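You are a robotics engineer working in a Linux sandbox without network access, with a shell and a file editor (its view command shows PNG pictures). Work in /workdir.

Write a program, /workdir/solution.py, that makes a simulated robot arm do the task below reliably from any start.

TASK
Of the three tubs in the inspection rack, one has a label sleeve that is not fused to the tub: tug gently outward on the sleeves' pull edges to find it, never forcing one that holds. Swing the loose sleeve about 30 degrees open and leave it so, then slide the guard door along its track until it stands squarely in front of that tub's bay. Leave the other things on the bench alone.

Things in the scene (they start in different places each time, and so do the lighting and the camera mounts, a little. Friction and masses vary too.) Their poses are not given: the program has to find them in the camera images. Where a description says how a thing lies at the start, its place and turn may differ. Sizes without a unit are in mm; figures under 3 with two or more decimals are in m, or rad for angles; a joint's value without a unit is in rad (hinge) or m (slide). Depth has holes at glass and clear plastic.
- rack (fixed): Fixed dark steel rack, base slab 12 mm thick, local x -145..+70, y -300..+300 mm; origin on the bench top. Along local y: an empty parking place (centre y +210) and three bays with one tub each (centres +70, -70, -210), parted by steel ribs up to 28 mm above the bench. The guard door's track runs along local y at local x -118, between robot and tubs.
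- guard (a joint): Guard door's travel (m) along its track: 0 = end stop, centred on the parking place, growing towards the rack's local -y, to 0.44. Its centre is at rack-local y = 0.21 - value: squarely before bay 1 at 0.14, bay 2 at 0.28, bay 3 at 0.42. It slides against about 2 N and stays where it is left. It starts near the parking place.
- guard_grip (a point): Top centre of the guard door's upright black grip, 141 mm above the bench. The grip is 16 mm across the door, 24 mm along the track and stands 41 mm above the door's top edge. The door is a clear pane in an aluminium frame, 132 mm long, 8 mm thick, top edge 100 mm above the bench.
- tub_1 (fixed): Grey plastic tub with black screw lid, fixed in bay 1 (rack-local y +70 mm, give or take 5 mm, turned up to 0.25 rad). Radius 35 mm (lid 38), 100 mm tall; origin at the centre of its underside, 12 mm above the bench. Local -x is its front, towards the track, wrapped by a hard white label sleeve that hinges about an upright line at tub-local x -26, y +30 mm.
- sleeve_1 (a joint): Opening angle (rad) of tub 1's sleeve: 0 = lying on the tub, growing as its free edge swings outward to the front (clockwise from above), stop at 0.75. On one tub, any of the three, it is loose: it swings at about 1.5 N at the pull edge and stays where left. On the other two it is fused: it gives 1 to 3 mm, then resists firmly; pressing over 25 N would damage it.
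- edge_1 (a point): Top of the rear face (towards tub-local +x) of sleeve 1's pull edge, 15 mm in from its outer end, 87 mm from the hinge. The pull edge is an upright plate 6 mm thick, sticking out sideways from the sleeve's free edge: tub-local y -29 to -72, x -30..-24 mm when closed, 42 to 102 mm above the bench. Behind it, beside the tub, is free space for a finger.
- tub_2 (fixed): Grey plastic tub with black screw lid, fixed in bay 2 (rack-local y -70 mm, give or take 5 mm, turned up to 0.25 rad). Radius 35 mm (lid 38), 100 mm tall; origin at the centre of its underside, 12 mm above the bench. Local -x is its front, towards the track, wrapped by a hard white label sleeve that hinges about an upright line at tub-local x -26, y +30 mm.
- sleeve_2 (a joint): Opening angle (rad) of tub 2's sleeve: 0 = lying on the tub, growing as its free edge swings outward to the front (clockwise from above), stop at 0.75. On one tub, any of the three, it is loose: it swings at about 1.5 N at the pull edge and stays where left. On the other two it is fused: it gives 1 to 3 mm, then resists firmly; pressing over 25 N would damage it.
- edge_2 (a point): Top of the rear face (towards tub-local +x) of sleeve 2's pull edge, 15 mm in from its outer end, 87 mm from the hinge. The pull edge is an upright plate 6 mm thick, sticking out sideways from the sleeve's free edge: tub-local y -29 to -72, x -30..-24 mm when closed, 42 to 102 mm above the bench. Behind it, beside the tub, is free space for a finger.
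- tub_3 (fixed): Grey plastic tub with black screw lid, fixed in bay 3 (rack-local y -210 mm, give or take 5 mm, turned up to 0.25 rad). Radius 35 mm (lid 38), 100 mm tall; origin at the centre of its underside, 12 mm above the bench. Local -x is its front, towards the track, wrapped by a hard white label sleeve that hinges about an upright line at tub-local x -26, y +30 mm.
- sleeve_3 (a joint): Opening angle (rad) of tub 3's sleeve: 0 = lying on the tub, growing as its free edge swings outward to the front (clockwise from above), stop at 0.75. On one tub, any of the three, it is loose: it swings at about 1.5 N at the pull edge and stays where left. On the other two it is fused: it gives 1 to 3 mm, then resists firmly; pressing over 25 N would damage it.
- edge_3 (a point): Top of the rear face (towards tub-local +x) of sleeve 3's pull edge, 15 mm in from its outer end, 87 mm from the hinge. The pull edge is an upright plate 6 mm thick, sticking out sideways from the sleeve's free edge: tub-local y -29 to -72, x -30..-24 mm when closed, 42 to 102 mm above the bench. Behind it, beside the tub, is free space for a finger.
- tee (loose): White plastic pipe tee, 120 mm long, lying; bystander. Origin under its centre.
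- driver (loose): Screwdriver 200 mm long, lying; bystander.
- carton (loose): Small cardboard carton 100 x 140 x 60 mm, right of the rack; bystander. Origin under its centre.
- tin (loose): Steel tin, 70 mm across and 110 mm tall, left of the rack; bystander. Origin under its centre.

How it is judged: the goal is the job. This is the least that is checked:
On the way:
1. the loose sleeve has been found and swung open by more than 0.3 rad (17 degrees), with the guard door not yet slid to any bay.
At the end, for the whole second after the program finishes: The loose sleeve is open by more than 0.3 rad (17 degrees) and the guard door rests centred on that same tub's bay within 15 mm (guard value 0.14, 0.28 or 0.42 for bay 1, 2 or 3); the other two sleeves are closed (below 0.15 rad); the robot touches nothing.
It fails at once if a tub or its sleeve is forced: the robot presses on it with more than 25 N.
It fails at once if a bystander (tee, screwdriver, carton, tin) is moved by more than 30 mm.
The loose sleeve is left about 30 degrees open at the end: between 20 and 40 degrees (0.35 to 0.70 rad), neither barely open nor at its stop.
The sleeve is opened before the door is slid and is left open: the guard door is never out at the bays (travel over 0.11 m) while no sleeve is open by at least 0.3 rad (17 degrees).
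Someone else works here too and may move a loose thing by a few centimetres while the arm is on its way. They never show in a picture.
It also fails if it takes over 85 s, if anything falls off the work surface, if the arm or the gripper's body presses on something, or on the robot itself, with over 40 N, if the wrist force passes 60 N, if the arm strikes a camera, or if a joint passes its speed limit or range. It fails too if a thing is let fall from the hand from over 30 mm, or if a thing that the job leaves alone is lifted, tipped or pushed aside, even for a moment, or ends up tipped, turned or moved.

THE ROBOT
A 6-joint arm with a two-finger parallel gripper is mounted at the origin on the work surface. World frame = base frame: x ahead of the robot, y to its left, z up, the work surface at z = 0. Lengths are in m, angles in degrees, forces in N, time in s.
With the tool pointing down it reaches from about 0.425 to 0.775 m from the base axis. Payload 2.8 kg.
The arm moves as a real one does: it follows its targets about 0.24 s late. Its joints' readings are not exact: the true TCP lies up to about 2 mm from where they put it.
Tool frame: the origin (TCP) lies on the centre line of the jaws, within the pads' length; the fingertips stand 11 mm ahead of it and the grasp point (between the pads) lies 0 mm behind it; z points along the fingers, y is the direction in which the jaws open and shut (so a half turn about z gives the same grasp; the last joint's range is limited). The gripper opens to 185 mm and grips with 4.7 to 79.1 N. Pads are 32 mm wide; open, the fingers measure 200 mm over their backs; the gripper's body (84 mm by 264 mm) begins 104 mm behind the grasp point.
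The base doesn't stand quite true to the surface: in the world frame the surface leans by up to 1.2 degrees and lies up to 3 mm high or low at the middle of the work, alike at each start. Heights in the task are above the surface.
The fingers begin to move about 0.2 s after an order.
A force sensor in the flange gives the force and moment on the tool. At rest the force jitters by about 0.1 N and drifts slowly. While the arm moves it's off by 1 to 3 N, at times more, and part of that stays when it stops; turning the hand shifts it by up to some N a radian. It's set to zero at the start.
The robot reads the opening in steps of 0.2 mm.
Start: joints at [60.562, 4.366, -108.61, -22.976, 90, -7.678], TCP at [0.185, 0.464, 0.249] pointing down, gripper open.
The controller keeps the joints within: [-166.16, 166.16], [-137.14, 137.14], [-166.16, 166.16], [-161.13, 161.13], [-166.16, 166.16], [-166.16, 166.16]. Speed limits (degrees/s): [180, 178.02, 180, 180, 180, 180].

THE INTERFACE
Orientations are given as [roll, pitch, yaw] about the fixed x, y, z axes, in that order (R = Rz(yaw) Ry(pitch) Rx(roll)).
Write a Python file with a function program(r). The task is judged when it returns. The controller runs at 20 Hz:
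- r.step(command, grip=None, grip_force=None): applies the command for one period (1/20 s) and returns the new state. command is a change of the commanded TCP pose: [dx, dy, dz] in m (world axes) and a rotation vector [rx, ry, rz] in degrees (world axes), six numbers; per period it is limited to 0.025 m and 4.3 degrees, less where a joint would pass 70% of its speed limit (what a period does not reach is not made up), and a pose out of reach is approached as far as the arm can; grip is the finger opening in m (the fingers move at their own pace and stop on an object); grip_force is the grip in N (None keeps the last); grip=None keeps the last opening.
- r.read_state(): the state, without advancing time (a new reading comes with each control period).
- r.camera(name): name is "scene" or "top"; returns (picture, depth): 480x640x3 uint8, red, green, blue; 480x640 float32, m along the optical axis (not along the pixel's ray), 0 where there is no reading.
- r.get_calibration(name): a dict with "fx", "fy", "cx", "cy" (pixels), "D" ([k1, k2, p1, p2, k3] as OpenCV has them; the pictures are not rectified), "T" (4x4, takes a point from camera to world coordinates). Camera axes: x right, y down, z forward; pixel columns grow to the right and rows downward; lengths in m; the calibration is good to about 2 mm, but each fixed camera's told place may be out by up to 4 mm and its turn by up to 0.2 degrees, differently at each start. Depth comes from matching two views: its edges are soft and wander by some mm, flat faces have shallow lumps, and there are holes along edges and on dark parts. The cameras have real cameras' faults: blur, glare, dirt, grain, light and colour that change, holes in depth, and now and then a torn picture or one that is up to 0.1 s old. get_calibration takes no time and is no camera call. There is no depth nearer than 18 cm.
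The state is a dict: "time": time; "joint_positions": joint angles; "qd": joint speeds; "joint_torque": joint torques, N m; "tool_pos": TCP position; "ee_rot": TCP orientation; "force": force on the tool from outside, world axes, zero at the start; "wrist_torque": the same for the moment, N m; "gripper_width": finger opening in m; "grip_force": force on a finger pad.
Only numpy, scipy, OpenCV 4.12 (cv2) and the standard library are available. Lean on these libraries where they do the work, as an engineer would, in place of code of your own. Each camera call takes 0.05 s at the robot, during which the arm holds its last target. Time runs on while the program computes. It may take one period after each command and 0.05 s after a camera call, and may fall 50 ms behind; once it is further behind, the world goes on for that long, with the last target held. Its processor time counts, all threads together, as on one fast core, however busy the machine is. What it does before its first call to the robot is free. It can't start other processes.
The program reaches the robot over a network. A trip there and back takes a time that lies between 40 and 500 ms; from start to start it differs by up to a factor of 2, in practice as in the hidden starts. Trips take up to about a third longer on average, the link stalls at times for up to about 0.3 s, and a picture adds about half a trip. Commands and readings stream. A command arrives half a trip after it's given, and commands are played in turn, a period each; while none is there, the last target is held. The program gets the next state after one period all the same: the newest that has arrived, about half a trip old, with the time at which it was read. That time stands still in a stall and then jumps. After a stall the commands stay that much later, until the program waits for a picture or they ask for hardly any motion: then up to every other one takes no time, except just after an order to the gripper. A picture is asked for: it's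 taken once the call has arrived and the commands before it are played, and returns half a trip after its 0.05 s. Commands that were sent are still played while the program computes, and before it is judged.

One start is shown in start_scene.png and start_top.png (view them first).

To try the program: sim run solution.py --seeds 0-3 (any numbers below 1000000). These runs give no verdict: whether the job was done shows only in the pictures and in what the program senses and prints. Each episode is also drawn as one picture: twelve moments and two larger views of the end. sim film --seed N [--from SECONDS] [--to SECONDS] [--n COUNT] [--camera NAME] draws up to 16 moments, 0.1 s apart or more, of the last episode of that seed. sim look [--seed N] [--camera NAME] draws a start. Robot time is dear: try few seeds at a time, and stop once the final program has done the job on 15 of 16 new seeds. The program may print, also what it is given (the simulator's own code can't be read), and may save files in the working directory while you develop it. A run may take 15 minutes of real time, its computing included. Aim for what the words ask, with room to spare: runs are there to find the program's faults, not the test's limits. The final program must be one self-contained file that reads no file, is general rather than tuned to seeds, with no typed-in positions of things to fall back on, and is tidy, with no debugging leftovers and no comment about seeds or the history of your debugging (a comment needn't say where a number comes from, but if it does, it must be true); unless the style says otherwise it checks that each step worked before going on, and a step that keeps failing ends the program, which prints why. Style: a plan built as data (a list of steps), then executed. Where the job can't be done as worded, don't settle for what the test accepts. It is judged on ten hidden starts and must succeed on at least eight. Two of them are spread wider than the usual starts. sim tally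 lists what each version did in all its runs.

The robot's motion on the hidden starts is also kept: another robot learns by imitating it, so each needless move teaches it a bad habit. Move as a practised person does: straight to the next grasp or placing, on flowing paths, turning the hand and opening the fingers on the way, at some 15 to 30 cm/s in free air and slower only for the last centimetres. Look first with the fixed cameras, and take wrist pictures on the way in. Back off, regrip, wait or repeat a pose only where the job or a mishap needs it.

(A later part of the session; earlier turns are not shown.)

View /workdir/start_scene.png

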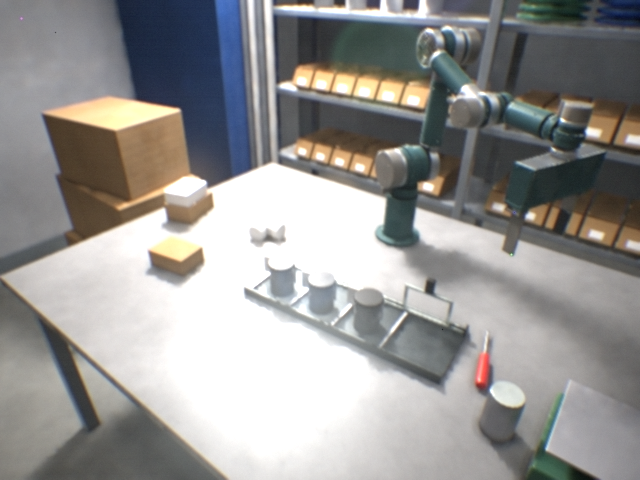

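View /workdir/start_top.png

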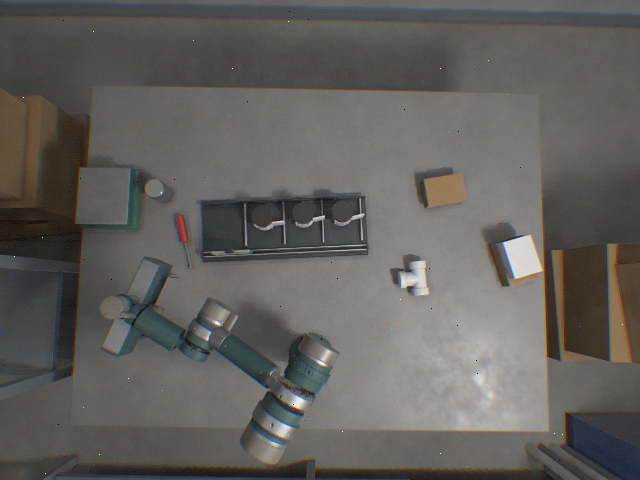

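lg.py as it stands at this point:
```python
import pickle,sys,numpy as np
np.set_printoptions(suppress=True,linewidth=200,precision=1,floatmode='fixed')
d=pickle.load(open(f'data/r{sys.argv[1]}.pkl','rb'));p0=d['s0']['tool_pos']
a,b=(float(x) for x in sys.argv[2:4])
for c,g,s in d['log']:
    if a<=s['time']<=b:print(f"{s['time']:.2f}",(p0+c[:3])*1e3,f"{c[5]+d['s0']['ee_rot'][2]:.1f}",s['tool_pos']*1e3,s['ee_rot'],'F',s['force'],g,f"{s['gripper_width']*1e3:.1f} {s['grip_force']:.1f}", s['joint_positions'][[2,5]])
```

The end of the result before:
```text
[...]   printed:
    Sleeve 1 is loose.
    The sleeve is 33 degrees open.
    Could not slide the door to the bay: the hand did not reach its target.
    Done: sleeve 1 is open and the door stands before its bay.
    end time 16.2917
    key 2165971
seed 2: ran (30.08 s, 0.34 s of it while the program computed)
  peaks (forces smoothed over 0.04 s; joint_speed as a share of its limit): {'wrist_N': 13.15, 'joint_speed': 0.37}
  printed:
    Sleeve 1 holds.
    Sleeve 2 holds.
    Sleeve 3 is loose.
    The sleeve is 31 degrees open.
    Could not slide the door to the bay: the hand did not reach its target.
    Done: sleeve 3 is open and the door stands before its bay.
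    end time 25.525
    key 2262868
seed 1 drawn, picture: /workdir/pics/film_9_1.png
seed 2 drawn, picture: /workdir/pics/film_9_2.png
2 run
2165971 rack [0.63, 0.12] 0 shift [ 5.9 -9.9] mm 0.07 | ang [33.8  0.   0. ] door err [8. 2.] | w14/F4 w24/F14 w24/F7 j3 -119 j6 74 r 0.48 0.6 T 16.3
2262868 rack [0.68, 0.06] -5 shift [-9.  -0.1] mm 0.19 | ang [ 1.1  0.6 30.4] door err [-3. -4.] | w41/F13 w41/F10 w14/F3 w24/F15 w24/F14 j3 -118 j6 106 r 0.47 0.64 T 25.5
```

```bash
cd /workdir; python3 lg.py 2262868 3.6 7.2; echo; python3 lg.py 2262868 11.3 13.3;echo;  python3 lg.py 2262868 15.8 21.5 | awk 'NR%3==0'
```

View /workdir/pics/film_9_2.png

```text
3.63 [616.7  89.9 105.9] 63.2 [611.3  94.4 133.9] [-180.0    0.0   63.2] F [ 0.2 -1.2  0.5] 0.08 80.0 0.0 [-97.9 -60.6]
3.67 [616.7  89.9 101.4] 63.2 [612.8  93.3 130.3] [-180.0    0.0   63.2] F [-0.8 -2.0  0.2] 0.08 80.0 0.0 [-97.9 -60.7]
3.73 [616.7  89.9  97.0] 63.2 [614.6  92.5 126.4] [180.0  -0.0  63.2] F [-0.9 -1.2  0.3] 0.08 80.0 0.0 [-97.9 -60.8]
3.78 [616.7  89.9  93.0] 63.2 [617.0  91.9 122.5] [179.8  -0.1  63.2] F [-0.7  0.4  1.1] 0.08 80.0 0.0 [-97.9 -60.9]
3.83 [616.7  89.9  89.8] 63.2 [618.5  91.7 118.8] [179.7  -0.2  63.2] F [-0.3  0.0  1.7] 0.08 80.0 0.0 [-98.0 -60.9]
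3.88 [616.7  89.9  87.7] 63.2 [618.8  91.4 114.2] [179.7  -0.2  63.2] F [-0.2  0.3  1.4] 0.08 80.0 0.0 [-98.3 -61.0]
3.93 [616.7  89.9  86.6] 63.2 [618.4  91.2 109.1] [179.8  -0.1  63.2] F [0.7 0.1 0.8] 0.08 80.0 0.0 [-98.6 -61.0]
3.98 [616.7  89.9  86.2] 63.2 [617.9  91.0 104.1] [179.9  -0.1  63.2] F [ 0.9  0.6 -0.4] 0.08 80.0 0.0 [-98.9 -61.0]
4.03 [616.7  89.9  86.2] 63.2 [617.5  90.9 100.3] [179.9  -0.0  63.2] F [ 0.7 -0.8 -1.0] 0.08 80.0 0.0 [-99.1 -61.0]
4.08 [616.7  89.9  86.2] 63.2 [617.1  90.8  95.8] [-180.0    0.0   63.2] F [ 0.6 -1.2 -0.4] 0.014 80.0 0.0 [-99.4 -61.0]
4.13 [616.7  89.9  86.2] 63.2 [616.9  90.7  93.0] [-180.0    0.0   63.2] F [-0.5 -0.8 -0.0] 0.014 80.0 0.0 [-99.5 -61.0]
4.18 [616.7  89.9  86.2] 63.2 [616.9  90.6  91.0] [-180.0    0.0   63.2] F [-1.3 -0.3  0.3] 0.014 80.0 0.0 [-99.7 -61.0]
4.22 [616.7  89.9  86.2] 63.2 [616.9  90.5  89.9] [-180.0    0.0   63.2] F [-0.2 -0.1  0.2] 0.014 80.0 0.0 [-99.7 -61.0]
4.28 [616.7  89.9  86.2] 63.2 [617.1  90.5  88.9] [-180.0    0.0   63.2] F [ 0.4 -0.1  0.5] 0.014 80.0 0.0 [-99.8 -61.0]
4.33 [616.7  89.9  86.2] 63.2 [617.2  90.4  88.5] [180.0  -0.0  63.2] F [ 0.5 -0.3  0.3] 0.014 78.7 0.0 [-99.8 -61.0]
4.38 [616.7  89.9  86.2] 63.2 [617.2  90.4  88.2] [180.0  -0.0  63.2] F [ 0.3 -0.4  0.6] 0.014 72.4 0.0 [-99.9 -61.0]
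4.42 [616.7  89.9  86.2] 63.2 [617.2  90.4  88.0] [180.0  -0.0  63.2] F [ 0.1 -0.4  0.8] 0.014 65.6 0.0 [-99.9 -61.0]
4.48 [616.7  89.9  86.2] 63.2 [617.2  90.4  87.8] [180.0  -0.0  63.2] F [ 0.2 -0.1  0.9] 0.014 55.2 0.0 [-99.9 -61.0]
4.53 [616.7  89.9  86.2] 63.2 [617.3  90.2  87.7] [179.9  -0.0  63.2] F [ 1.0 -3.9  1.2] 0.014 45.8 1.1 [-99.9 -61.0]
4.58 [616.7  89.9  86.2] 63.2 [617.8  89.7  87.9] [179.8  -0.0  63.2] F [10.1 -1.3 -5.0] 0.014 42.1 4.7 [-99.9 -61.0]
4.63 [616.7  89.9  86.2] 63.2 [618.0  89.6  87.9] [179.8  -0.0  63.2] F [10.3 -1.2 -3.4] 0.014 41.9 4.7 [-99.9 -61.1]
4.68 [616.7  89.9  86.2] 63.2 [618.0  89.6  87.9] [179.8  -0.1  63.2] F [10.3 -1.6 -3.2] 0.014 41.6 4.7 [-99.9 -61.1]
4.73 [616.7  89.9  86.2] 63.2 [618.0  89.6  87.8] [179.8  -0.1  63.2] F [10.5 -1.3 -3.2] 0.014 41.6 4.7 [-99.9 -61.1]
4.78 [616.7  89.9  86.2] 63.2 [618.1  89.6  87.8] [179.8  -0.1  63.2] F [10.7 -1.4 -3.5] 0.08 41.4 4.7 [-99.9 -61.1]
4.83 [616.7  89.9  86.2] 63.2 [618.1  89.6  87.8] [179.8  -0.1  63.2] F [10.5 -1.4 -3.4] 0.08 41.4 4.7 [-99.9 -61.1]
4.88 [616.7  89.9  86.2] 63.2 [618.1  89.6  87.8] [179.8  -0.1  63.2] F [10.4 -1.5 -3.4] 0.08 41.4 4.7 [-99.9 -61.1]
4.93 [616.7  89.9  86.2] 63.2 [618.1  89.6  87.8] [179.8  -0.1  63.2] F [10.5 -1.5 -3.4] 0.08 41.4 4.7 [-99.9 -61.1]
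4.98 [616.7  89.9  86.2] 63.2 [618.1  89.6  87.8] [179.8  -0.1  63.2] F [10.3 -1.5 -3.7] 0.08 41.4 4.7 [-99.9 -61.1]
5.03 [616.7  89.9  86.2] 63.2 [618.0  89.6  87.8] [179.8  -0.1  63.2] F [ 3.0 -0.0 -1.9] 0.08 42.9 1.4 [-99.9 -61.1]
5.08 [616.7  89.9  86.5] 63.2 [617.9  89.6  87.7] [179.8  -0.0  63.2] F [ 0.6 -0.4  0.4] 0.08 49.1 0.0 [-99.9 -61.1]
5.12 [616.7  89.9  88.0] 63.2 [617.8  89.6  87.6] [179.9  -0.0  63.2] F [ 0.7 -0.6  0.6] 0.08 56.0 0.0 [-99.9 -61.1]
5.17 [616.7  89.9  91.3] 63.2 [617.7  89.6  87.6] [179.9  -0.0  63.2] F [ 0.4 -0.2  0.5] 0.08 65.0 0.0 [-99.9 -61.1]
5.22 [616.7  89.9  97.0] 63.2 [617.7  89.6  87.6] [179.9  -0.0  63.2] F [ 0.3 -0.3  0.4] 0.08 73.7 0.0 [-99.9 -61.1]
5.28 [616.7  89.9 104.5] 63.2 [617.7  89.6  87.6] [179.9  -0.0  63.2] F [ 0.3 -0.4  0.8] 0.08 78.0 0.0 [-99.9 -61.1]
5.33 [616.7  89.9 113.2] 63.2 [617.2  89.6  87.2] [179.9   0.0  63.2] F [ 0.7 -0.3  0.7] 0.08 79.4 0.0 [-99.9 -61.1]
5.38 [616.7  89.6 122.0] 63.2 [615.6  89.6  86.4] [-179.8    0.2   63.2] F [-0.0  0.2 -1.2] 0.08 79.8 0.0 [-99.9 -61.1]
5.42 [616.6  88.1 130.1] 63.2 [614.1  89.5  86.8] [-179.5    0.3   63.2] F [-0.5  0.4 -1.2] 0.08 80.0 0.0 [-99.9 -61.1]
5.48 [616.2  84.2 136.6] 63.3 [612.8  89.5  90.5] [-179.4    0.4   63.2] F [-1.2  0.2 -2.4] 0.08 80.0 0.0 [-99.7 -61.1]
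5.53 [615.6  77.1 141.0] 63.5 [613.3  89.5  96.7] [-179.4    0.4   63.2] F [-1.5 -0.0 -1.0] 0.08 80.0 0.0 [-99.4 -61.1]
5.58 [614.6  66.7 143.4] 63.7 [614.2  89.5 104.2] [-179.6    0.3   63.2] F [-1.6  1.2  0.2] 0.08 80.0 0.0 [-98.9 -61.1]
5.62 [613.4  54.0 144.4] 64.0 [614.7  89.4 110.6] [-179.7    0.2   63.2] F [-0.2  0.6  0.4] 0.08 80.0 0.0 [-98.5 -61.1]
5.67 [612.2  40.3 144.7] 64.4 [615.0  88.2 118.1] [-179.7    0.2   63.4] F [ 0.8  0.3 -0.4] 0.08 80.0 0.0 [-98.1 -61.3]
5.72 [610.9  26.4 144.8] 64.7 [615.2  85.3 124.7] [-179.8    0.1   63.5] F [0.9 0.5 1.3] 0.08 80.0 0.0 [-97.8 -61.8]
5.78 [609.6  12.4 145.0] 65.0 [615.0  80.2 130.3] [-179.9    0.1   63.7] F [0.3 0.6 1.7] 0.08 80.0 0.0 [-97.7 -62.4]
5.83 [608.3  -1.5 145.1] 65.3 [614.8  72.8 134.9] [-179.9    0.1   63.9] F [-0.3  1.2 -0.3] 0.08 80.0 0.0 [-97.7 -63.3]
5.88 [607.1 -15.3 145.2] 65.7 [615.5  61.7 139.9] [179.9  -0.0  64.1] F [ 0.9 -1.2  0.4] 0.08 80.0 0.0 [-97.7 -64.6]
5.93 [605.9 -28.1 145.0] 66.0 [616.0  50.6 143.3] [179.7  -0.1  64.3] F [-0.5 -1.8 -0.4] 0.08 80.0 0.0 [-97.8 -65.8]
5.98 [604.9 -38.8 144.1] 66.2 [615.4  38.5 145.2] [179.7  -0.1  64.6] F [0.6 0.4 0.2] 0.08 80.0 0.0 [-98.0 -67.2]
6.03 [604.2 -46.4 142.1] 66.4 [614.2  25.8 146.0] [179.7  -0.1  64.8] F [-1.4  1.1  1.9] 0.08 80.0 0.0 [-98.3 -68.7]
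6.08 [603.8 -50.7 139.0] 66.5 [612.8  12.8 146.3] [179.7  -0.1  65.1] F [-1.5 -0.2  0.7] 0.08 80.0 0.0 [-98.6 -70.2]
6.13 [603.7 -52.3 135.1] 66.5 [611.3   0.0 146.2] [179.8  -0.0  65.4] F [-0.3 -1.0  0.1] 0.08 80.0 0.0 [-98.9 -71.6]
6.18 [603.6 -52.7 130.7] 66.5 [609.6 -12.0 145.7] [179.9   0.0  65.6] F [-0.3  0.4  0.5] 0.08 80.0 0.0 [-99.1 -73.0]
6.23 [603.6 -52.7 126.2] 66.5 [608.0 -22.6 144.5] [-180.0    0.1   65.8] F [-0.0 -1.5 -0.3] 0.08 80.0 0.0 [-99.4 -74.2]
6.28 [603.6 -52.7 121.7] 66.5 [607.2 -30.0 143.8] [-180.0    0.0   65.9] F [-0.1 -3.4 -0.5] 0.08 80.0 0.0 [-99.6 -75.0]
6.33 [603.6 -52.7 117.2] 66.5 [606.8 -38.1 143.1] [179.8  -0.0  66.1] F [ 0.1 -0.8  0.4] 0.08 80.0 0.0 [-99.9 -75.9]
6.38 [603.6 -52.7 112.7] 66.5 [606.7 -42.9 141.3] [179.7  -0.0  66.2] F [-0.4 -0.7  0.3] 0.08 80.0 0.0 [-100.2  -76.5]
6.43 [603.6 -52.7 108.2] 66.5 [606.2 -46.1 137.7] [179.7  -0.0  66.3] F [ 0.3 -0.8  0.6] 0.08 80.0 0.0 [-100.5  -76.9]
6.48 [603.6 -52.7 103.7] 66.5 [605.5 -48.1 133.1] [179.8  -0.0  66.4] F [0.1 0.1 0.9] 0.08 80.0 0.0 [-100.9  -77.2]
6.53 [603.6 -52.7  99.2] 66.5 [604.9 -49.3 128.0] [179.9   0.0  66.4] F [ 1.8 -1.2  0.2] 0.08 80.0 0.0 [-101.3  -77.4]
6.58 [603.6 -52.7  95.2] 66.5 [604.5 -49.9 123.8] [179.9   0.0  66.5] F [ 0.6 -0.7 -1.1] 0.08 80.0 0.0 [-101.6  -77.5]
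6.63 [603.6 -52.7  91.8] 66.5 [604.2 -50.5 118.2] [180.0   0.0  66.5] F [-0.9 -1.0 -0.0] 0.08 80.0 0.0 [-102.0  -77.6]
6.68 [603.6 -52.7  89.5] 66.5 [604.1 -50.9 113.5] [-180.0    0.0   66.5] F [-0.1 -0.1 -1.1] 0.08 80.0 0.0 [-102.3  -77.7]
6.72 [603.6 -52.7  88.2] 66.5 [604.1 -51.1 109.7] [-180.0    0.0   66.6] F [ 1.0  0.8 -0.6] 0.08 80.0 0.0 [-102.5  -77.7]
6.78 [603.6 -52.7  87.8] 66.5 [604.0 -51.3 105.4] [-180.0    0.0   66.6] F [ 0.8  0.3 -0.4] 0.08 80.0 0.0 [-102.8  -77.7]
6.83 [603.6 -52.7  87.7] 66.5 [603.8 -51.5 100.6] [-179.9    0.0   66.6] F [ 0.8 -0.4  0.4] 0.08 80.0 0.0 [-103.1  -77.8]
6.88 [603.6 -52.7  87.7] 66.5 [603.7 -51.6  97.1] [-179.9    0.0   66.6] F [ 0.8 -0.3  0.8] 0.014 80.0 0.0 [-103.3  -77.8]
6.92 [603.6 -52.7  87.7] 66.5 [603.6 -51.7  94.7] [-179.9    0.0   66.6] F [ 0.3 -0.3  0.6] 0.014 80.0 0.0 [-103.5  -77.8]
6.98 [603.6 -52.7  87.7] 66.5 [603.5 -51.9  92.2] [-179.9    0.0   66.6] F [ 0.2 -0.5  0.3] 0.014 80.0 0.0 [-103.6  -77.8]
7.03 [603.6 -52.7  87.7] 66.5 [603.6 -52.0  91.0] [-179.9    0.0   66.5] F [-0.2 -0.1  0.1] 0.014 80.0 0.0 [-103.7  -77.8]
7.08 [603.6 -52.7  87.7] 66.5 [603.7 -52.1  90.2] [-180.0    0.0   66.5] F [-0.3 -0.3  0.2] 0.014 80.0 0.0 [-103.8  -77.8]
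7.13 [603.6 -52.7  87.7] 66.5 [603.9 -52.1  89.8] [-180.0    0.0   66.5] F [-0.0 -0.4  0.4] 0.014 78.7 0.0 [-103.8  -77.8]
7.17 [603.6 -52.7  87.7] 66.5 [604.0 -52.2  89.6] [180.0   0.0  66.5] F [-0.1 -0.1  0.4] 0.014 73.7 0.0 [-103.8  -77.8]

11.32 [ 576.4 -194.5   89.2] 61.0 [ 579.0 -194.7   86.6] [-179.6   -0.0   63.6] F [ 1.4 -0.6 -0.2] 0.014 14.0 0.9 [-102.5  -88.5]
11.38 [ 576.4 -194.5   89.2] 61.0 [ 577.7 -194.2   86.6] [-179.6   -0.0   62.7] F [ 1.9 -1.1 -1.1] 0.034 14.0 0.9 [-102.8  -87.6]
11.43 [ 576.4 -194.5   89.2] 61.0 [ 577.0 -193.9   86.8] [-179.7   -0.0   62.2] F [ 1.9 -0.3 -1.2] 0.034 14.0 0.8 [-103.0  -87.1]
11.48 [ 576.4 -194.5   89.2] 61.0 [ 576.6 -193.7   87.2] [-179.7   -0.0   61.9] F [ 1.6 -1.0 -1.5] 0.034 14.0 0.8 [-103.1  -86.8]
11.53 [ 576.4 -194.5   89.2] 61.0 [ 576.5 -193.8   87.8] [-179.8    0.0   61.6] F [ 1.5 -1.3 -1.7] 0.034 14.0 0.7 [-103.2  -86.5]
11.57 [ 576.4 -194.5   89.2] 61.0 [ 576.5 -193.8   88.2] [-179.8    0.0   61.5] F [ 0.7 -1.1 -1.0] 0.034 14.0 0.3 [-103.2  -86.4]
11.63 [ 576.4 -194.5   89.2] 61.0 [ 576.5 -193.8   88.7] [-179.9    0.0   61.3] F [-0.1 -0.2 -0.6] 0.034 15.3 0.0 [-103.2  -86.2]
11.68 [ 576.4 -194.5   89.5] 61.0 [ 576.5 -193.8   89.1] [-179.9    0.0   61.2] F [-0.1 -0.8 -0.6] 0.034 21.6 0.0 [-103.3  -86.1]
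11.73 [ 576.4 -194.5   91.0] 61.0 [ 576.6 -193.8   89.3] [-179.9    0.0   61.2] F [ 0.1 -0.6 -0.2] 0.034 29.0 0.0 [-103.3  -86.1]
11.78 [ 576.4 -194.5   94.3] 61.0 [ 576.5 -194.0   89.5] [-179.9    0.0   61.1] F [ 0.3 -0.7  0.1] 0.034 32.3 0.0 [-103.3  -86.0]
11.82 [ 576.4 -194.5  100.0] 61.0 [ 576.5 -194.1   89.6] [-180.0    0.0   61.1] F [ 0.2 -0.9 -0.1] 0.034 33.4 0.0 [-103.3  -86.0]
11.88 [ 576.4 -194.5  107.5] 61.0 [ 576.5 -194.2   89.9] [-180.0    0.0   61.1] F [ 0.5 -0.7 -0.2] 0.034 33.8 0.0 [-103.3  -86.0]
11.93 [ 576.4 -194.5  116.2] 61.0 [ 576.7 -194.3   90.7] [179.9  -0.0  61.1] F [ 0.2 -0.7 -0.3] 0.034 34.0 0.0 [-103.3  -86.0]
11.98 [ 576.4 -194.2  125.0] 61.0 [ 576.4 -194.2   92.1] [179.9  -0.0  61.1] F [ 0.3 -0.4  0.4] 0.034 34.0 0.0 [-103.3  -86.0]
12.03 [ 576.3 -192.8  133.1] 60.8 [ 574.9 -193.5   93.5] [-179.8    0.0   61.0] F [ 0.1 -0.7 -1.6] 0.07 34.0 0.0 [-103.3  -86.0]
12.07 [ 576.3 -188.8  139.8] 60.2 [ 573.9 -193.1   96.1] [-179.6    0.0   61.0] F [-0.0  0.0 -2.3] 0.07 34.0 0.0 [-103.1  -86.0]
12.13 [ 576.2 -181.6  144.6] 59.2 [ 574.0 -193.1  102.4] [-179.6    0.0   61.0] F [ 0.6 -0.1 -2.6] 0.07 34.0 0.0 [-102.7  -86.0]
12.18 [ 576.1 -171.2  147.4] 57.7 [ 574.6 -193.4  109.5] [-179.7    0.0   61.0] F [ 1.4 -0.2 -0.4] 0.07 34.0 0.0 [-102.2  -85.9]
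12.23 [ 576.0 -158.6  148.9] 55.9 [ 574.9 -193.5  117.0] [-179.8    0.0   60.7] F [ 2.2 -1.8  0.0] 0.07 34.0 0.0 [-101.8  -85.7]
12.28 [ 575.9 -144.8  149.8] 54.0 [ 575.0 -192.9  124.3] [-179.9    0.0   60.3] F [-0.1 -2.6  0.9] 0.07 35.3 0.0 [-101.4  -85.2]
12.33 [ 575.8 -130.8  150.5] 52.0 [ 575.1 -190.3  131.0] [180.0   0.0  59.6] F [ 0.8 -2.1  0.8] 0.07 41.6 0.0 [-101.2  -84.3]
12.38 [ 575.6 -116.8  151.2] 50.0 [ 575.3 -186.3  135.7] [179.9  -0.0  58.9] F [-0.8 -1.7 -0.1] 0.07 48.4 0.0 [-101.1  -83.2]
12.43 [ 575.5 -102.9  152.0] 48.0 [ 576.5 -178.3  142.0] [179.7  -0.0  57.6] F [-0.1 -1.5  0.1] 0.07 58.9 0.0 [-101.1  -81.1]
12.47 [575.4 -88.9 152.7] 46.1 [ 577.8 -171.1  146.1] [179.5  -0.1  56.5] F [ 0.2 -3.5  1.2] 0.07 65.2 0.0 [-101.2  -79.3]
12.53 [575.2 -74.9 153.4] 44.1 [ 578.6 -158.7  149.9] [179.5  -0.1  54.7] F [ 0.3 -2.4 -0.7] 0.07 68.7 0.0 [-101.6  -76.4]
12.58 [575.1 -60.9 154.2] 42.1 [ 578.6 -146.6  151.6] [179.5  -0.1  53.1] F [-0.0 -2.6 -0.8] 0.07 69.5 0.0 [-102.1  -73.7]
12.62 [575.0 -46.9 154.9] 40.1 [ 578.4 -136.0  152.7] [179.5  -0.2  51.6] F [-0.9 -3.3  1.1] 0.07 69.8 0.0 [-102.6  -71.3]
12.68 [574.9 -33.0 155.6] 38.1 [ 578.3 -122.8  153.7] [179.6  -0.2  49.8] F [-0.9 -1.5  1.0] 0.07 70.0 0.0 [-103.1  -68.3]
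12.73 [574.7 -19.0 156.4] 36.1 [ 578.2 -107.0  154.8] [179.6  -0.2  47.6] F [ 1.7 -1.5  0.7] 0.07 70.0 0.0 [-103.6  -64.6]
12.78 [574.6  -5.0 157.1] 34.2 [578.2 -93.3 155.6] [179.7  -0.2  45.7] F [1.2 0.6 0.4] 0.07 70.0 0.0 [-104.0  -61.4]
12.83 [574.5   9.0 157.8] 32.2 [578.1 -79.5 156.5] [179.7  -0.2  43.8] F [-0.0  0.5  1.1] 0.07 70.0 0.0 [-104.4  -58.2]
12.88 [574.3  23.0 158.6] 30.2 [578.2 -65.7 157.3] [179.7  -0.2  41.8] F [-0.5  0.7  0.6] 0.07 70.0 0.0 [-104.7  -54.9]
12.93 [574.2  36.9 159.3] 28.2 [578.3 -54.1 158.1] [179.7  -0.3  40.2] F [-1.7 -0.9  0.0] 0.07 70.0 0.0 [-104.9  -52.2]
12.98 [574.1  50.9 160.0] 26.2 [578.2 -37.8 159.0] [179.7  -0.3  37.9] F [ 0.2 -3.4  0.0] 0.07 70.0 0.0 [-105.1  -48.3]
13.03 [573.9  64.9 160.8] 24.2 [578.1 -23.9 159.7] [179.7  -0.3  35.9] F [-1.3 -1.0  0.1] 0.07 70.0 0.0 [-105.2  -44.9]
13.08 [573.8  78.9 161.5] 22.3 [578.1  -9.9 160.4] [179.7  -0.3  34.0] F [-0.7 -0.8 -0.1] 0.07 70.0 0.0 [-105.2  -41.6]
13.13 [573.7  92.9 162.2] 20.3 [577.7   4.1 160.9] [179.8  -0.3  32.0] F [-0.3 -0.6  0.7] 0.07 70.0 0.0 [-105.2  -38.2]
13.18 [573.6 106.8 163.0] 18.3 [576.8  18.2 160.7] [179.9  -0.2  30.0] F [ 0.3 -2.7 -1.2] 0.07 70.0 0.0 [-105.2  -34.8]
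13.23 [573.4 120.8 163.7] 16.3 [575.4  32.2 160.1] [180.0  -0.1  28.0] F [-0.2 -1.1 -0.9] 0.07 70.0 0.0 [-105.2  -31.5]
13.28 [573.3 134.8 164.4] 14.3 [574.5  46.2 160.4] [-180.0    0.0   26.0] F [-0.6  0.9 -1.1] 0.07 70.0 0.0 [-105.0  -28.1]

15.89 [565.3 188.9 117.3] -4.8 [570.5 246.4 117.2] [-179.9   -0.2   -4.6] F [-0.9  2.9 12.6] 0.0 24.2 7.0 [-98.8  21.7]
16.05 [563.0 162.0 117.6] -4.8 [568.3 220.4 117.2] [-180.0   -0.1   -4.6] F [-2.9  2.2 12.1] 0.0 24.2 7.0 [-101.5   19.5]
16.20 [560.7 135.1 117.9] -4.8 [566.1 194.0 117.3] [-180.0   -0.1   -4.6] F [-3.4  1.3 11.0] 0.0 24.2 7.0 [-103.9   17.1]
16.34 [558.5 108.2 118.2] -4.8 [564.1 168.7 117.5] [-180.0   -0.0   -4.6] F [-2.9  1.8 13.1] 0.0 24.2 7.0 [-106.0   14.7]
16.50 [556.2  81.3 118.4] -4.8 [561.7 140.3 117.6] [-180.0   -0.0   -4.6] F [-3.6  1.5 11.1] 0.0 24.2 7.0 [-108.1   12.0]
16.64 [553.9  54.4 118.7] -4.8 [559.6 114.8 117.8] [180.0   0.0  -4.6] F [-4.3  1.8 10.9] 0.0 24.2 7.0 [-109.8    9.5]
16.79 [551.7  27.5 119.0] -4.8 [557.4  87.8 118.0] [180.0   0.0  -4.6] F [-5.2  1.6 11.0] 0.0 24.2 7.0 [-111.2    6.7]
16.95 [549.4   0.6 119.3] -4.8 [555.1  59.4 118.2] [180.0   0.0  -4.6] F [-4.0  1.9 11.7] 0.0 24.2 7.0 [-112.5    3.8]
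17.10 [547.2 -26.3 119.6] -4.8 [552.9  32.5 118.3] [180.0   0.1  -4.6] F [-4.3  4.7 10.9] 0.0 24.2 7.0 [-113.4    1.0]
17.25 [544.9 -53.2 119.8] -4.8 [550.7   5.5 118.5] [180.0   0.1  -4.6] F [-4.9  3.1 10.9] 0.0 24.2 7.0 [-114.0   -1.8]
17.40 [542.6 -80.1 120.1] -4.8 [548.4 -21.4 118.7] [-180.0    0.1   -4.6] F [-5.3  2.9 11.1] 0.0 24.2 7.0 [-114.3   -4.6]
17.55 [ 540.4 -107.0  120.4] -4.8 [546.2 -48.3 118.8] [-180.0    0.1   -4.6] F [-5.5  2.9 11.3] 0.0 24.2 7.0 [-114.4   -7.4]
17.70 [ 538.5 -129.2  120.6] -4.8 [543.7 -75.0 119.2] [-180.0    0.0   -4.6] F [10.3  0.2  1.9] 0.0 24.2 7.0 [-114.4  -10.2]
17.85 [ 538.0 -134.9  120.7] -4.8 [ 540.9 -100.7  119.7] [180.0  -0.0  -4.6] F [ 7.8  0.9 -4.7] 0.0 24.2 7.0 [-114.1  -12.9]
17.99 [ 538.0 -134.9  120.7] -4.8 [ 539.3 -118.8  120.0] [180.0  -0.0  -4.7] F [ 7.7 -0.9 -4.7] 0.0 24.2 7.0 [-113.7  -14.7]
18.15 [ 538.0 -134.9  120.7] -4.8 [ 538.5 -127.5  120.1] [180.0  -0.0  -4.7] F [ 8.7 -0.2 -5.6] 0.0 24.2 7.0 [-113.5  -15.6]
18.30 [ 538.0 -134.9  120.7] -4.8 [ 538.3 -129.8  120.2] [180.0  -0.1  -4.7] F [ 9.3  0.4 -5.1] 0.0 24.2 7.0 [-113.4  -15.8]
18.45 [ 538.0 -134.9  120.7] -4.8 [ 538.2 -130.5  120.2] [180.0  -0.1  -4.6] F [ 9.3  0.4 -5.4] 0.0 24.2 7.0 [-113.4  -15.9]
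18.59 [ 538.0 -134.9  120.7] -4.8 [ 538.2 -130.6  120.2] [180.0  -0.1  -4.6] F [ 9.1  0.4 -5.5] 0.0 24.2 7.0 [-113.4  -15.9]
18.75 [ 538.0 -134.9  120.7] -4.8 [ 538.2 -130.7  120.2] [180.0  -0.1  -4.6] F [ 9.2  0.1 -5.5] 0.0 24.2 7.0 [-113.4  -15.9]
18.90 [ 538.0 -134.9  120.7] -4.8 [ 538.2 -130.7  120.2] [180.0  -0.0  -4.6] F [ 9.1  0.4 -5.5] 0.0 24.2 7.0 [-113.4  -16.0]
18.97 [ 538.0 -134.9  120.7] -4.8 [ 538.2 -130.7  120.2] [180.0  -0.0  -4.6] F [ 9.2  0.5 -5.5] 0.0 24.2 7.0 [-113.4  -16.0]
19.19 [ 538.0 -134.9  120.7] -4.8 [ 538.2 -130.7  120.2] [180.0  -0.0  -4.6] F [ 9.2  0.4 -5.4] 0.0 24.2 7.0 [-113.4  -16.0]
19.35 [ 538.0 -134.9  120.7] -4.8 [ 538.2 -130.7  120.2] [180.0  -0.0  -4.6] F [ 9.1  0.2 -5.4] 0.0 24.2 7.0 [-113.4  -16.0]
19.50 [ 538.0 -134.9  120.7] -4.8 [ 538.2 -130.7  120.2] [180.0  -0.0  -4.6] F [ 9.2  0.4 -5.5] 0.0 24.2 7.0 [-113.4  -16.0]
19.65 [ 538.0 -134.9  120.7] -4.8 [ 538.2 -130.7  120.2] [180.0  -0.0  -4.6] F [ 9.2  0.4 -5.6] 0.0 24.2 7.0 [-113.4  -16.0]
19.79 [ 538.0 -134.9  120.7] -4.8 [ 538.2 -130.7  120.2] [180.0  -0.0  -4.6] F [ 9.1  0.5 -5.4] 0.0 24.2 7.0 [-113.4  -16.0]
19.94 [ 538.0 -134.9  120.7] -4.8 [ 538.2 -130.7  120.2] [180.0  -0.0  -4.6] F [ 9.1  0.6 -5.5] 0.0 24.2 7.0 [-113.4  -16.0]
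20.09 [ 538.0 -134.9  120.7] -4.8 [ 538.2 -130.7  120.2] [180.0  -0.0  -4.6] F [ 9.1  0.4 -5.3] 0.0 24.2 7.0 [-113.4  -16.0]
20.25 [ 538.0 -134.9  120.7] -4.8 [ 538.2 -130.7  120.2] [180.0  -0.0  -4.6] F [ 9.2  0.4 -5.2] 0.0 24.2 7.0 [-113.4  -16.0]
20.40 [ 538.0 -134.9  120.7] -4.8 [ 538.2 -130.7  120.2] [180.0  -0.0  -4.6] F [ 9.1  0.5 -5.3] 0.0 24.2 7.0 [-113.4  -16.0]
20.54 [ 538.0 -134.9  120.7] -4.8 [ 538.2 -130.7  120.2] [180.0  -0.0  -4.6] F [ 9.3  0.4 -5.6] 0.054197999999999996 24.2 7.0 [-113.4  -16.0]
20.70 [ 538.0 -134.9  120.7] -4.8 [ 538.0 -130.8  120.1] [180.0  -0.0  -4.6] F [-3.2 -0.3  0.9] 0.054197999999999996 24.9 0.0 [-113.4  -16.0]
20.84 [ 538.0 -134.9  122.5] -4.8 [ 536.9 -131.6  119.4] [-180.0    0.2   -4.7] F [-2.6 -1.1 -0.1] 0.054197999999999996 46.0 0.0 [-113.4  -16.0]
21.00 [ 538.0 -134.9  139.0] -4.8 [ 537.5 -133.4  120.2] [-180.0    0.1   -4.8] F [-2.1 -0.9  0.3] 0.054197999999999996 53.8 0.0 [-113.1  -16.1]
21.15 [ 538.0 -134.9  165.4] -4.8 [ 536.6 -133.8  122.7] [-179.9    0.5   -4.8] F [-3.0 -1.6 -1.5] 0.054197999999999996 54.3 0.0 [-112.7  -16.1]
21.30 [ 538.0 -134.9  183.1] -4.8 [ 537.4 -134.3  139.6] [-179.9    0.3   -4.8] F [-2.5  0.2 -1.3] 0.054197999999999996 54.3 0.0 [-111.2  -16.1]
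21.45 [ 538.0 -134.9  185.7] -4.8 [ 538.5 -134.7  162.2] [-180.0    0.1   -4.8] F [-3.1 -1.6  0.3] 0.054197999999999996 54.3 0.0 [-109.2  -16.1]
```

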